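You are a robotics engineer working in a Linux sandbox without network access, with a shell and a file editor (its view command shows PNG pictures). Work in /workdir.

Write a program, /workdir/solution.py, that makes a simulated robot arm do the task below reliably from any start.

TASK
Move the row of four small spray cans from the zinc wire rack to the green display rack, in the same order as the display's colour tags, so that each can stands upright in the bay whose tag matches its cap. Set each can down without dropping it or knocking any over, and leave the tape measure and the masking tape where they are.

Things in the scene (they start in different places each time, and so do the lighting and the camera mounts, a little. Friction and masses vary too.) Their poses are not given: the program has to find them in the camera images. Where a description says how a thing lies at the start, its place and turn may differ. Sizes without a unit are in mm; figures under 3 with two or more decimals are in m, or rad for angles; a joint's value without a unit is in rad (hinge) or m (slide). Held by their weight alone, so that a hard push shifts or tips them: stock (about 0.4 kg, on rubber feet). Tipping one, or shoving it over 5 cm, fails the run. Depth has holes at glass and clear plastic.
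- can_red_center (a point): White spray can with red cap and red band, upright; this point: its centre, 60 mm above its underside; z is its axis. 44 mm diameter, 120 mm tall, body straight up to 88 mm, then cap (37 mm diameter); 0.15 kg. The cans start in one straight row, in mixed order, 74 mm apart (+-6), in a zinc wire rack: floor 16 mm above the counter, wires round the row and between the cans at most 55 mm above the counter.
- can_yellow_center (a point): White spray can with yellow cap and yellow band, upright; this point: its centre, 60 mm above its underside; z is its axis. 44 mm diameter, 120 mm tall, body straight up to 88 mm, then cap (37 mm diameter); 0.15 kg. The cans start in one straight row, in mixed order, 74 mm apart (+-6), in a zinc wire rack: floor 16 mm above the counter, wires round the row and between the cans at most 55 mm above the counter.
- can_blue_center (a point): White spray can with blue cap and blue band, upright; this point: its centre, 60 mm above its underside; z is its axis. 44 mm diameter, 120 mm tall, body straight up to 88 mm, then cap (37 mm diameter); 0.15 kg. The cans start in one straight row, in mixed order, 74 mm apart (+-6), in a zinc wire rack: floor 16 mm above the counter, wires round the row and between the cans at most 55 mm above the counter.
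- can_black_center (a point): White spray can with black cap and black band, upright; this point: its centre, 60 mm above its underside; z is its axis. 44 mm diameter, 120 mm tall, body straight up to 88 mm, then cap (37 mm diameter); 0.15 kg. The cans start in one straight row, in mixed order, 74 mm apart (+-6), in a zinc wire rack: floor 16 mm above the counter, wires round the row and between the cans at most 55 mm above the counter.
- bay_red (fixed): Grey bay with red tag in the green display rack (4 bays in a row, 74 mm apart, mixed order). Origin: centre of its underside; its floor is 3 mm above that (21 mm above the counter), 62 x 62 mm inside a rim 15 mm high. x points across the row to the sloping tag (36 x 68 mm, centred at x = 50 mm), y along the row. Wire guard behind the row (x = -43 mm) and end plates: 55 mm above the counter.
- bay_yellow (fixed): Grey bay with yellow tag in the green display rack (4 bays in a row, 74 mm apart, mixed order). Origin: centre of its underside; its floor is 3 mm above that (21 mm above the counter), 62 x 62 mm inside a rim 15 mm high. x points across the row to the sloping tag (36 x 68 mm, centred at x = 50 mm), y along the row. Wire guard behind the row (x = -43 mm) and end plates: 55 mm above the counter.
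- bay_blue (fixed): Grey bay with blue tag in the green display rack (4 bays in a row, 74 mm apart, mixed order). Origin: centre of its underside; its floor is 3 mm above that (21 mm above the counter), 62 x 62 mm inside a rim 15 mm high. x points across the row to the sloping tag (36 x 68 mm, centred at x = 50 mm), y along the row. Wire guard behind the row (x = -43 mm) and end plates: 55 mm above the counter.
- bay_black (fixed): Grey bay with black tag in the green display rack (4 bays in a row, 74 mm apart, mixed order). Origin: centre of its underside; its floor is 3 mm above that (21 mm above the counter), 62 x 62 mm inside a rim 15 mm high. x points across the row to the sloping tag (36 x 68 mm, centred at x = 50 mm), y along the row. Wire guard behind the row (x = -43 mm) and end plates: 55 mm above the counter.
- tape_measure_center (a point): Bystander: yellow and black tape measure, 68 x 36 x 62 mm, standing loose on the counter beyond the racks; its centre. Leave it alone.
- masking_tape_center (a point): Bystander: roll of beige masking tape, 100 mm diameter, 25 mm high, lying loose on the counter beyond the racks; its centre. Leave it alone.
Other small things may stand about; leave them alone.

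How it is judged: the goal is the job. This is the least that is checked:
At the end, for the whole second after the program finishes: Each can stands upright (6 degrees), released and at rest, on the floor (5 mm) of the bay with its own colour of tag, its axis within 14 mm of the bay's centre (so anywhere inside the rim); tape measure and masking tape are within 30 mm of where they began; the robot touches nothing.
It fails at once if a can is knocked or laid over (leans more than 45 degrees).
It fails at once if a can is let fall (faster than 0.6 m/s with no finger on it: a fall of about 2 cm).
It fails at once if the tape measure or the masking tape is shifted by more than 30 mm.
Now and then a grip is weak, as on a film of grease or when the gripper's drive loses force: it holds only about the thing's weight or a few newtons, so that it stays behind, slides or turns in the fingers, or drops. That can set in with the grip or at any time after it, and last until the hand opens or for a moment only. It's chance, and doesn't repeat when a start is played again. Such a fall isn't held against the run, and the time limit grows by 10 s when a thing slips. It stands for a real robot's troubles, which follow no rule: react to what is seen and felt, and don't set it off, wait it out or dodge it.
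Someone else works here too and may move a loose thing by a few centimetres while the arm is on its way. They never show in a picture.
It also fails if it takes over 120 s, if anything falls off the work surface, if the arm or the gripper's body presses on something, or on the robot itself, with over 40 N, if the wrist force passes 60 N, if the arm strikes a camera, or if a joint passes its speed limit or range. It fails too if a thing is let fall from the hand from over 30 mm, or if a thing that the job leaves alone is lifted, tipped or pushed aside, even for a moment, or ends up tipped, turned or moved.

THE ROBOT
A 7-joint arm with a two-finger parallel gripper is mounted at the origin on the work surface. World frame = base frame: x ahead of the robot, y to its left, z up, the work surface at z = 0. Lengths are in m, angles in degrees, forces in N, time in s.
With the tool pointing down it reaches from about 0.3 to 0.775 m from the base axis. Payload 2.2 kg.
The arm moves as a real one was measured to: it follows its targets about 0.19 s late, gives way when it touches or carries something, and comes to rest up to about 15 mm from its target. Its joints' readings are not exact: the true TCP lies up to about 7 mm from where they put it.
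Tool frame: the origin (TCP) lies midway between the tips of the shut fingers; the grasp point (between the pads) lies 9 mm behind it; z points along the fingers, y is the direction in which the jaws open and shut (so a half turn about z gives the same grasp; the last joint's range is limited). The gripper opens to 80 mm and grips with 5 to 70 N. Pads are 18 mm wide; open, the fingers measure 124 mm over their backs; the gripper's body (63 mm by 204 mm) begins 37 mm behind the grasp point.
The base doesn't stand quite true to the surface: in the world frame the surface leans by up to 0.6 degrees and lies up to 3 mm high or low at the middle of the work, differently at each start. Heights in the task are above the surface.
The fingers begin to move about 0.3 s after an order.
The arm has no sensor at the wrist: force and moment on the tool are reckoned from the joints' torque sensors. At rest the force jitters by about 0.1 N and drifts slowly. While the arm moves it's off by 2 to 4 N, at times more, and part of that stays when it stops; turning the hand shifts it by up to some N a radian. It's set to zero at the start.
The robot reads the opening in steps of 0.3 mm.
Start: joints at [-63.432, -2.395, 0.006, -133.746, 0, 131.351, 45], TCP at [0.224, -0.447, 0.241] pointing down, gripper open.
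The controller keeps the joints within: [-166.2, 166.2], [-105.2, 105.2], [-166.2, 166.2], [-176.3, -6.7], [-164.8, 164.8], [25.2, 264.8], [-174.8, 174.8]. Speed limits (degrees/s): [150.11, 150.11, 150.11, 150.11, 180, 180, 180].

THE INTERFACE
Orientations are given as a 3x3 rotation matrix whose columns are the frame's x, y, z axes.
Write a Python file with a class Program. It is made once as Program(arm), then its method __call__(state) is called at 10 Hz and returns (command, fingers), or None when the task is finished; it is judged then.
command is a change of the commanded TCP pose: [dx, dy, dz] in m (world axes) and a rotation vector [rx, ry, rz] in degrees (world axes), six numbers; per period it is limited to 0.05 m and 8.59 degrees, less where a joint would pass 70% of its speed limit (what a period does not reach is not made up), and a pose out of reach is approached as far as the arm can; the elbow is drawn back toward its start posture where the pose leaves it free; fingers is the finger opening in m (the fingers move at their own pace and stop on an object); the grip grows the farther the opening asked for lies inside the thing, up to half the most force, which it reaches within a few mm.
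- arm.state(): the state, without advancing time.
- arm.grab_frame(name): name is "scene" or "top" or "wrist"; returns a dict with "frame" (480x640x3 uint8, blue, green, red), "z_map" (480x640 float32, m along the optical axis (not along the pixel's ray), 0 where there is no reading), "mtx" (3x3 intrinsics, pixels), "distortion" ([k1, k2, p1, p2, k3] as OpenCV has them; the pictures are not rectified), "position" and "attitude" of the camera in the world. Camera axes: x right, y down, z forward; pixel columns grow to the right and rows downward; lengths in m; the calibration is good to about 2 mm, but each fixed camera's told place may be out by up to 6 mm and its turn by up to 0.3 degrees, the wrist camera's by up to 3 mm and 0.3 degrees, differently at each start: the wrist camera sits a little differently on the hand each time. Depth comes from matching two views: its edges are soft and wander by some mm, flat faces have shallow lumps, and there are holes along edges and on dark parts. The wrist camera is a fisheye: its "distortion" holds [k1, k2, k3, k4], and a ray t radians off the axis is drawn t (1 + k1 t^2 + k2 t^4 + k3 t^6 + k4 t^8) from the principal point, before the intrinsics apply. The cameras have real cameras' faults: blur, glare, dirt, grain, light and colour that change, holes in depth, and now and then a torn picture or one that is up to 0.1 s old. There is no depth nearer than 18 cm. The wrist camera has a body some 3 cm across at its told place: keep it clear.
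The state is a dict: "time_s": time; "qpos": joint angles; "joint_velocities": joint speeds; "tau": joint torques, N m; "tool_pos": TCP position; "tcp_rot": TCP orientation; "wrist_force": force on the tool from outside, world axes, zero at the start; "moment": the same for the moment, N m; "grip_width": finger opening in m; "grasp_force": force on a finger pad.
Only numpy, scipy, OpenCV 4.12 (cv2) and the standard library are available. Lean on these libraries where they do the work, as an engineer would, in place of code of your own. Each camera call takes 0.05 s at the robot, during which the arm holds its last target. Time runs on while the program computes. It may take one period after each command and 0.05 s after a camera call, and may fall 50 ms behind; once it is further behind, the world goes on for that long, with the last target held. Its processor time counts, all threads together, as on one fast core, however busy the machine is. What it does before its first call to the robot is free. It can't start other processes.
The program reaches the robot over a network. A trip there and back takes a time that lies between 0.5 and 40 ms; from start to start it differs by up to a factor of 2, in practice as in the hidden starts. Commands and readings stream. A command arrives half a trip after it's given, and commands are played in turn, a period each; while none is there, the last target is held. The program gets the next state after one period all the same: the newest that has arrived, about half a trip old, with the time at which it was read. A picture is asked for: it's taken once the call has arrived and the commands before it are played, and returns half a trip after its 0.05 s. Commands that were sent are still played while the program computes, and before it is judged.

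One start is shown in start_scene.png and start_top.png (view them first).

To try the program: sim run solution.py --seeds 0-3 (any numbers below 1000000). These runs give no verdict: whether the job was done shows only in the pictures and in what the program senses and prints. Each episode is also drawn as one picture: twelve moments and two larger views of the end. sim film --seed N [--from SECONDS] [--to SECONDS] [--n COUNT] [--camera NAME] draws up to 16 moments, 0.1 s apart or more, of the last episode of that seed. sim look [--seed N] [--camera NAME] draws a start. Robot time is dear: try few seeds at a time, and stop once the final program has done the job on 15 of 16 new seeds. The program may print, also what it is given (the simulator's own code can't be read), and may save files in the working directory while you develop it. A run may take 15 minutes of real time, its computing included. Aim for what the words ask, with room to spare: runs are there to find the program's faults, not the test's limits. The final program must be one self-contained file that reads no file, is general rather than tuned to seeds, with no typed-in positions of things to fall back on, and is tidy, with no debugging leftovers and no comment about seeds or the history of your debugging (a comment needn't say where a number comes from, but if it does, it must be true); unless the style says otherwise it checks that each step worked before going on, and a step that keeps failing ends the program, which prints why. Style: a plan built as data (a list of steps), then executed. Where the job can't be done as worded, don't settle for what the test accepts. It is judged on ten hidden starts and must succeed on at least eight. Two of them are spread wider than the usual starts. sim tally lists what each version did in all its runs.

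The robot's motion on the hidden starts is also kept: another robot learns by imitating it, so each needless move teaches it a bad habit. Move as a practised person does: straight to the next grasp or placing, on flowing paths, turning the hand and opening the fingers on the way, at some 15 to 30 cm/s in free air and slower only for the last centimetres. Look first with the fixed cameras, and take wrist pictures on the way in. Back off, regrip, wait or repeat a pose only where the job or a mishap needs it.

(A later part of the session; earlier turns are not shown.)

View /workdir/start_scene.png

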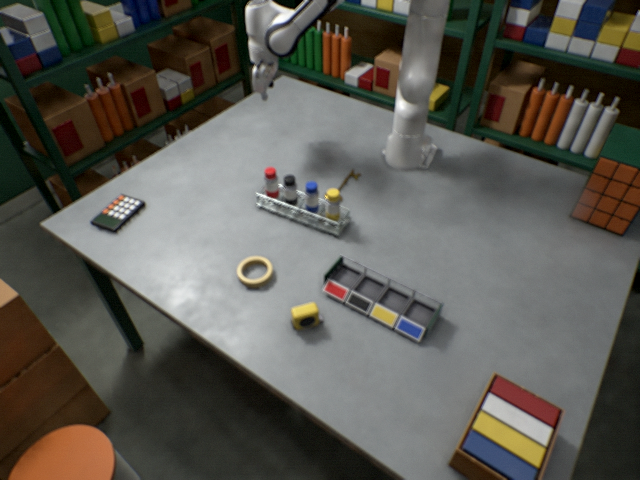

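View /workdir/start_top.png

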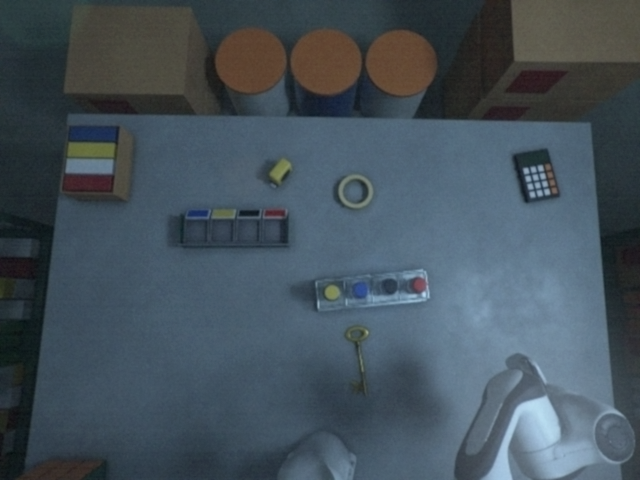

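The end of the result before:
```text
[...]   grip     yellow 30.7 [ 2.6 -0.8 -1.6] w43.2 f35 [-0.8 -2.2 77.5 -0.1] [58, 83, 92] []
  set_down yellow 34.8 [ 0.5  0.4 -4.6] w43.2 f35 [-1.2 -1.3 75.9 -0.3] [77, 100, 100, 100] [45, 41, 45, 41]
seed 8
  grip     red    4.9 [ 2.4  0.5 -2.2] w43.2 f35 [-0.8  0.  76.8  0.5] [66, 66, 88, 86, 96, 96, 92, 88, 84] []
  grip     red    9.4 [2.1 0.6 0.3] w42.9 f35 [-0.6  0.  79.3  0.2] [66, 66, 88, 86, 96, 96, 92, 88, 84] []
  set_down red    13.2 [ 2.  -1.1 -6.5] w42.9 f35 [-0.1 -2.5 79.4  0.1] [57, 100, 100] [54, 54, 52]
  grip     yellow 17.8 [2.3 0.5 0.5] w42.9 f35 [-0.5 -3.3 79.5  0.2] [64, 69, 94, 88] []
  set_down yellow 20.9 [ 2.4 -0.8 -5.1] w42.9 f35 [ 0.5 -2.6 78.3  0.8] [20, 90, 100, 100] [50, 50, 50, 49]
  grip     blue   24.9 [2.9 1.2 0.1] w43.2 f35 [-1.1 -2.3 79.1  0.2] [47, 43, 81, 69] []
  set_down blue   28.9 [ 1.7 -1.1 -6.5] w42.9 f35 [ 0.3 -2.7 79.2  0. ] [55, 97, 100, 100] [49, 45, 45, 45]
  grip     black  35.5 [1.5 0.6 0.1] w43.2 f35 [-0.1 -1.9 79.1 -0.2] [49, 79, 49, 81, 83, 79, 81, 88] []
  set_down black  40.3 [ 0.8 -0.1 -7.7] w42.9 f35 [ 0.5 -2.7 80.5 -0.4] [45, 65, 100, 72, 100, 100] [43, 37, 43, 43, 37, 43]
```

```bash
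cd /workdir; python3 an.py pic 3:release,black 3:find,black 5:release,black 7:release,black 6:release,black 4:release,black; python3 - <<'E'
import pickle
for s in(3,5,8):
    L,S,F=pickle.load(open(f'data/r{s}.pkl','rb'));print(s,[(k,x[0],x[1][0]) for k,x in enumerate(S) if x[1][1]=='black'])
E
python3 an.py log 8 4.8 8; python3 an.py log 8 31 34.6; python3 an.py log 6 14.3 17; python3 an.py log 5 26.5 27.1
```

View /workdir/pics/w.png

```text
3 [(17, 'wrist', 'reach'), (18, 'wrist', 'reach'), (19, 'wrist', 'reach'), (20, 'wrist', 'carry'), (21, 'wrist', 'carry'), (22, 'wrist', 'carry'), (23, 'wrist', 'carry'), (24, 'wrist', 'carry'), (25, 'wrist', 'carry'), (26, 'wrist', 'carry'), (27, 'wrist', 'set_down'), (28, 'wrist', 'carry'), (29, 'wrist', 'carry'), (30, 'wrist', 'carry'), (31, 'wrist', 'carry'), (32, 'wrist', 'carry'), (33, 'wrist', 'release'), (34, 'wrist', 'find'), (35, 'top', 'find'), (36, 'wrist', 'find'), (37, 'top', 'find'), (38, 'wrist', 'find'), (39, 'top', 'find'), (40, 'wrist', 'find'), (41, 'top', 'find')]
5 [(18, 'wrist', 'reach'), (19, 'wrist', 'reach'), (20, 'wrist', 'reach'), (21, 'wrist', 'carry'), (22, 'wrist', 'carry'), (23, 'wrist', 'carry'), (24, 'wrist', 'carry'), (25, 'wrist', 'release'), (26, 'wrist', 'find'), (27, 'top', 'find'), (28, 'wrist', 'find'), (29, 'top', 'find'), (30, 'wrist', 'find'), (31, 'top', 'find'), (32, 'wrist', 'find'), (33, 'top', 'find')]
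8 [(35, 'wrist', 'reach'), (36, 'wrist', 'reach'), (37, 'wrist', 'reach'), (38, 'wrist', 'find'), (39, 'wrist', 'reach'), (40, 'wrist', 'reach'), (41, 'wrist', 'reach'), (42, 'wrist', 'reach'), (43, 'wrist', 'reach'), (44, 'wrist', 'carry'), (45, 'wrist', 'carry'), (46, 'wrist', 'carry'), (47, 'wrist', 'carry'), (48, 'wrist', 'carry'), (49, 'wrist', 'carry'), (50, 'wrist', 'release')]
carry 4.86 [484.9 121.2 103.3] [487.3 121.6  97. ] [ 0.4  0.7 -0.6] F [ 6.9 10.   1. ] 43.2 35
carry 4.96 [484.9 121.2 114. ] [487.4 121.7  96.9] [-0.8  0.1 -0.3] F [ 6.4 10.   3.9] 43.2 35
carry 5.06 [484.9 121.2 129.1] [487.5 121.6  97. ] [-1.4 -0.2 -0.1] F [7.7 9.3 0.8] 43.5 12
carry 5.16 [484.9 121.2 146.1] [488.1 121.3  98.4] [-1.6 -0.3 -0.1] F [ 8.6  9.7 -0.9] 43.5 10
carry 5.26 [484.7 119.2 162.7] [489.6 120.9 104. ] [-2.  -1.9 -0. ] F [ 7.8  8.5 -2.4] 43.5 10
put_back 5.36 [485.2 121.1 140.1] [490.5 120.5 115.6] [-2.  -1.9 -0. ] F [ 7.1  8.5 -2.1] 36.6 10
put_back 5.46 [485.2 121.1 140.1] [490.6 119.6 132.1] [-2.  -1.9 -0. ] F [ 6.9  9.2 -0.9] 36.6 10
put_back 5.56 [485.2 121.1 140.1] [491.4 118.5 145.9] [-2.  -1.9 -0. ] F [ 9.2  9.6 -0.1] 26.3 0
let_go 5.66 [485.2 121.1 137.6] [489.  118.  146.5] [-2.6 -1.5 -0. ] F [8.9 8.2 0.1] 22.6 0
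let_go 5.76 [485.2 121.1 137.6] [485.1 117.4 142.8] [-2.6 -1.5 -0. ] F [ 7.5  7.8 -0.3] 22.0 0
let_go 5.86 [485.2 121.1 137.6] [483.2 116.9 140.8] [-2.6 -1.5 -0. ] F [ 8.3  7.4 -0. ] 22.0 0
let_go 5.96 [485.2 121.1 137.6] [482.9 116.6 140.3] [-2.6 -1.5 -0. ] F [7.8 8.  1.3] 22.0 0
let_go 6.06 [485.2 121.1 137.6] [482.9 116.5 140.3] [-2.6 -1.5 -0. ] F [7.4 6.9 0.6] 26.6 0
let_go 6.16 [485.2 121.1 137.6] [482.9 116.5 140.3] [-2.6 -1.5 -0. ] F [7.8 6.6 0.9] 36.0 0
withdraw 6.26 [485.2 121.1 141.7] [482.9 116.5 140.2] [-2.3 -1.  -0. ] F [8.1 6.5 0.6] 46.0 0
withdraw 6.36 [485.2 121.1 152.1] [482.9 116.6 140.2] [-2.1 -0.7 -0. ] F [7.9 7.3 0.3] 56.1 0
withdraw 6.46 [485.2 121.1 166.1] [482.8 116.7 140.1] [-2.  -0.6 -0. ] F [8.7 7.1 0.1] 66.1 0
withdraw 6.56 [485.2 121.1 181. ] [483.2 117.2 140.9] [-2.  -0.5 -0. ] F [ 7.6  7.3 -0.8] 72.9 0
withdraw 6.66 [485.2 121.1 194.2] [484.8 117.8 145.8] [-2.  -0.5 -0. ] F [ 5.8  8.3 -1.1] 73.8 0
withdraw 6.76 [485.2 121.1 203. ] [486.2 118.  156.3] [-2.  -0.5 -0. ] F [ 7.7  8.7 -2.6] 74.1 0
withdraw 6.86 [485.2 121.1 205.1] [487.5 118.1 171.1] [-1.9 -0.5 -0. ] F [9.1 8.  0.1] 74.1 0
withdraw 6.96 [485.2 121.1 205.1] [488.1 118.2 186.3] [-1.9 -0.5 -0. ] F [7.4 9.2 0.7] 74.1 0
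withdraw 7.06 [485.2 121.1 205.1] [487.9 118.2 197.8] [-1.9 -0.5 -0. ] F [ 7.2  8.9 -0.2] 74.1 0
find 7.16 [485.2 121.1 205.1] [487.3 118.3 203.5] [-1.9 -0.5 -0. ] F [ 7.3  7.3 -0.2] 74.1 0
reach 7.26 [487.3 120.5 213.5] [487.1 118.3 204.5] [-0.5 -0.9 -0. ] F [ 8.1  7.6 -2. ] 74.1 0
        shot 7 [487.4 117.9   6.2] 0.68
        shot 7 [487.1 120.6  19.4] 0.96
        shot 7 [487.  121.1  21. ] 0.92
        shot 8 [487.3 120.5  19.2] 0.96
reach 7.58 [487.3 120.5 219.4] [486.9 118.  204.4] [ 0.2 -1.1 -0. ] F [7.7 7.1 0.4] 74.1 0
reach 7.68 [487.3 120.5 209.3] [487.  117.6 204.6] [ 4.5 -0.2 -0. ] F [ 6.6  8.  -0.5] 74.1 0
        shot 9 [487.3 120.5  19.4] 0.96
reach 7.85 [487.3 120.5 199.8] [489.5 116.4 210.2] [ 6.6  0.2 -0. ] F [7. 9. 0.] 74.1 0
reach 7.95 [487.2 120.6 173.6] [491.1 116.3 212.5] [ 7.6  0.4 -0. ] F [8.7 8.3 0.3] 74.1 0
        shot 10 [487.1 120.6  19.5] 0.92
reach 31.02 [455.  111.  219.3] [461.8  17.1 217. ] [ 2.   3.3 -0. ] F [ 6.9  6.7 -0.6] 74.1 0
reach 31.12 [455.6 142.2 219.3] [459.6  48.6 216.9] [ 2.   3.5 -0. ] F [ 7.4  5.8 -1.1] 74.1 0
reach 31.22 [456.1 172.5 219.3] [456.6  79.8 217.9] [ 2.   3.6 -0. ] F [ 5.8  8.5 -1. ] 74.1 0
reach 31.32 [456.6 201.6 219.3] [454.3 110.7 220.2] [ 1.9  3.7 -0. ] F [ 7.1  7.  -1.2] 74.1 0
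reach 31.42 [457.1 229.  219.3] [453.3 141.5 222.2] [ 1.9  3.8 -0. ] F [ 7.7  6.6 -0.9] 74.1 0
reach 31.52 [457.5 254.4 219.3] [452.9 171.8 223.3] [ 1.8  3.9 -0. ] F [ 7.4  9.6 -0.3] 74.1 0
reach 31.62 [458.  277.4 219.3] [453.  201.2 223.4] [ 3.5  5.  -0. ] F [7.  9.1 0.7] 74.1 0
reach 31.72 [458.3 297.7 219.3] [453.2 228.3 223.1] [ 4.3  5.6 -0. ] F [ 6.   7.3 -1.3] 74.1 0
reach 31.82 [458.6 314.9 219.3] [453.9 253.4 222.8] [ 4.6  6.  -0. ] F [ 7.4  7.4 -0.3] 74.1 0
reach 31.92 [458.9 328.7 215.8] [455.3 276.6 222.7] [ 4.8  6.3 -0. ] F [7.4 9.3 0.4] 74.1 0
reach 32.02 [462.6 340.1 199.7] [456.7 297.3 222.4] [ 4.8  6.4 -0. ] F [ 7.2  8.7 -0.5] 74.1 0
        shot 35 [462.7 342.8  19.6] 0.49
reach 32.18 [462.7 342.8 187.2] [458.3 324.7 219.8] [ 4.9  6.5 -0. ] F [ 8.2  9.8 -0.5] 74.1 0
reach 32.28 [462.3 343.3 158.3] [459.1 333.9 215.3] [ 4.9  6.5 -0. ] F [6.  9.1 1.5] 74.1 0
        shot 36 [462.1 343.5  17.8] 0.79
reach 32.45 [462.3 343.3 143.9] [459.6 341.8 198.5] [ 4.9  6.6 -0. ] F [ 7.4  7.7 -0.4] 74.1 0
withdraw 32.55 [461.  343.5 189.6] [461.  343.5 185.9] [ 1.6  2.7 -0. ] F [7.2 7.5 0.1] 74.1 0
        shot 37 [462.6 352.4  22.1] 0.49
withdraw 32.72 [461.  343.5 197.2] [463.4 344.4 157.1] [ 0.   0.7 -0. ] F [ 7.2  8.2 -0.5] 74.1 0
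withdraw 32.82 [461.  343.5 203.9] [463.1 344.  151. ] [-0.8 -0.2 -0. ] F [ 7.8  6.4 -3.7] 74.1 0
withdraw 32.92 [461.  343.5 205.4] [466.3 344.6 164.6] [-1.2 -0.7 -0. ] F [ 8.3  9.6 -2.6] 74.1 0
withdraw 33.02 [461.  343.5 205.4] [467.7 344.  183.7] [-1.4 -1.  -0. ] F [ 8.3  8.  -0.2] 74.1 0
withdraw 33.12 [461.  343.5 205.4] [467.3 343.4 198.8] [-1.5 -1.1 -0. ] F [7.3 8.6 1.5] 74.1 0
find 33.22 [461.  343.5 205.4] [466.6 343.5 206.2] [-1.5 -1.1 -0. ] F [ 7.6  7.8 -1. ] 74.1 0
reach 33.32 [462.  343.1 213.8] [466.  343.5 207. ] [-0.3 -2.  -0. ] F [ 7.   8.3 -1. ] 74.1 0
        shot 38 [461.6 340.2   6.4] 0.55
        shot 38 [461.8 343.   18.4] 0.81
        shot 38 [462.7 351.4  26.4] 0.45
        shot 39 [462.  343.1  18.5] 0.81
reach 33.67 [462.  343.1 219.6] [464.6 341.5 204.2] [ 0.3 -2.4 -0. ] F [ 7.2  7.9 -0.9] 74.1 0
reach 33.77 [462.  343.  209.5] [464.9 341.2 204.5] [ 3.8 -0.3 -0. ] F [7.4 7.1 0.3] 74.1 0
        shot 40 [462.  343.   18.2] 0.83
reach 33.93 [462.  343.  200.1] [466.1 339.1 209.6] [ 5.6  0.8 -0. ] F [8.8 6.2 0. ] 74.1 0
reach 34.03 [462.1 343.1 173.9] [467.  338.8 212.1] [ 6.4  1.4 -0. ] F [ 6.7  8.4 -0.2] 74.1 0
        shot 41 [462.1 343.1  18.2] 0.79
reach 34.20 [462.1 343.1 157.8] [466.4 338.  207.4] [ 5.6  2.4 -0. ] F [ 7.   7.8 -0.7] 74.1 0
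reach 34.30 [462.1 343.3 133.5] [465.9 338.2 200. ] [ 4.8  3.3 -0. ] F [8.2 9.9 1.3] 74.1 0
        shot 42 [462.1 343.4  18.4] 0.81
reach 34.47 [462.1 343.3 122.6] [466.1 340.1 173.5] [ 4.   3.9 -0. ] F [ 9.3  8.7 -1. ] 74.1 0
reach 34.57 [462.1 343.4 107.3] [465.9 341.2 157.3] [ 3.2  4.3 -0. ] F [ 8.3 10.3 -0.2] 74.1 0
        shot 43 [462.1 343.5  18.4] 0.89
carry 14.39 [ 589.5 -191.   256.6] [ 574.1 -126.3  273.5] [ 6.2 -4.6  0. ] F [-1.8 -1.2  0. ] 43.2 35
carry 14.49 [ 590.  -210.8  228.7] [ 579.  -152.1  270.8] [ 6.2 -4.8  0. ] F [-0.2 -0.8  1.4] 43.2 35
        shot 13 [ 0.2  0.5 75.3 -5. ] 0.45
        shot 13 [ 591.1 -219.3    8. ] 0.75
carry 14.67 [ 591.1 -216.8  211.7] [ 584.8 -188.4  258.6] [ 6.2 -4.9  0. ] F [ 1.5 -3.9 -2.4] 43.2 35
carry 14.77 [ 592.3 -218.7  182.9] [ 585.8 -200.1  248.3] [ 6.2 -5.   0. ] F [ 1.  -0.3  0.3] 43.2 35
        shot 14 [  0.1   0.7  76.4 -11.1] 0.43
        shot 14 [ 591.  -220.5    7.9] 1.00
carry 14.95 [ 592.3 -218.7  167.1] [ 586.4 -216.9  217.5] [ 6.2 -5.   0. ] F [-0.6 -2.5 -1.8] 43.2 35
carry 15.05 [ 593.8 -219.3  143.4] [ 587.2 -221.5  202.2] [ 7.1 -4.3  0. ] F [ 0.6 -2.1  0.1] 43.2 35
        shot 15 [  0.1   0.8  76.9 -14.3] 0.43
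        shot 15 [ 591.3 -220.6    8. ] 1.00
carry 15.23 [ 593.8 -219.3  132.8] [ 590.6 -223.7  171.7] [ 7.5 -3.3  0. ] F [ 1.2 -1.6 -1.5] 43.2 35
carry 15.33 [ 594.6 -219.4  118.2] [ 591.9 -223.2  158.7] [ 7.8 -2.5  0. ] F [-0.3 -2.5  1.1] 43.2 35
        shot 16 [-0.4  0.8 76.9 -8.5] 0.43
        shot 16 [ 591.8 -220.2    8. ] 1.00
carry 15.52 [ 594.6 -219.4  113.5] [ 593.9 -221.9  135. ] [ 7.8 -2.   0. ] F [-1.  -2.5  0.5] 43.2 35
set_down 15.62 [ 594.6 -219.4  111. ] [ 594.2 -221.6  126.1] [ 7.8 -1.6  0. ] F [ 1.4 -0.8  0.3] 43.2 35
set_down 15.72 [ 594.6 -219.4  108.5] [ 594.7 -221.1  118.2] [ 7.8 -1.4  0. ] F [ 0.6  1.4 -2.3] 43.2 35
set_down 15.82 [ 594.6 -219.4  106. ] [ 594.8 -220.5  111.8] [ 7.7 -1.2  0. ] F [ 1.4 -1.7 -1.3] 43.2 35
set_down 15.92 [ 594.6 -219.4  103.5] [ 594.9 -220.   107.8] [ 7.7 -1.1  0. ] F [ 0.4 -1.5 -1.4] 43.2 35
set_down 16.02 [ 594.6 -219.4  101. ] [ 595.3 -220.1  106.7] [ 7.6 -1.   0. ] F [ 0.3 -2.8 -0.1] 43.2 35
set_down 16.12 [ 594.6 -219.4   98.5] [ 595.5 -220.2  106.5] [ 7.4 -0.9  0. ] F [-0.6 -2.3  2. ] 43.2 35
release 16.22 [ 594.6 -219.4  106.4] [ 595.6 -220.2  106.4] [ 7.4 -0.9  0. ] F [-1.7 -2.2  5.5] 43.2 35
release 16.32 [ 594.6 -219.4  106.4] [ 595.7 -220.2  106.4] [ 7.4 -0.9  0. ] F [-2.3 -2.2  7.9] 43.2 35
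release 16.42 [ 594.6 -219.4  106.4] [ 596.  -220.2  106.5] [ 7.4 -0.9  0. ] F [-0.9 -2.5  3.4] 43.2 35
release 16.52 [ 594.6 -219.4  106.4] [ 596.2 -220.   106.5] [ 7.4 -0.9  0. ] F [ 0.4 -2.6  3.3] 43.2 35
reach 16.62 [ 594.6 -219.4  110.6] [ 596.4 -219.7  106.5] [ 2.8 -0.1  0. ] F [ 1.7 -2.3 -0.9] 47.2 0
        shot 17 [ 591.9 -220.     8. ] 1.00
        shot 17 [ 0.   0.3 76.8 -9.2] 0.53
reach 16.79 [ 594.6 -219.4  121.7] [ 596.8 -218.4  106.3] [0.5 0.3 0. ] F [ 1.2 -3.5  0.1] 63.8 0
reach 16.89 [ 594.6 -219.4  137.8] [ 596.8 -218.3  106.2] [-0.7  0.5  0. ] F [ 1.  -3.5 -0.1] 72.1 0
reach 16.99 [ 594.4 -218.6  156.7] [ 596.9 -218.8  107. ] [-1.6  2.1  0. ] F [ 0.1 -2.5 -1.1] 73.8 0
find 26.51 [502.4 328.8 205.5] [505.6 327.5 202.9] [-1.7 -1.1  0. ] F [ 1.1 -5.6  2. ] 74.1 0
find 26.61 [502.4 328.8 205.5] [505.4 327.3 203.4] [-1.7 -1.1  0. ] F [ 1.6 -4.4  1. ] 74.1 0
        shot 26 [531.4 361.8   4.7] 0.19
        shot 26 [544.8 328.6  21.1] 0.28
        shot 26 [516.3 356.2  25.6] 0.21
find 26.98 [502.4 328.8 205.5] [505.1 326.7 202.8] [-1.7 -1.1  0. ] F [ 0.1 -4.3  0.6] 74.1 0
        shot 28 [499.6 294.7   5.2] 0.40
        shot 28 [523.3 353.7  20.8] 0.28
        shot 28 [535.1 344.9  25.9] 0.28
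```

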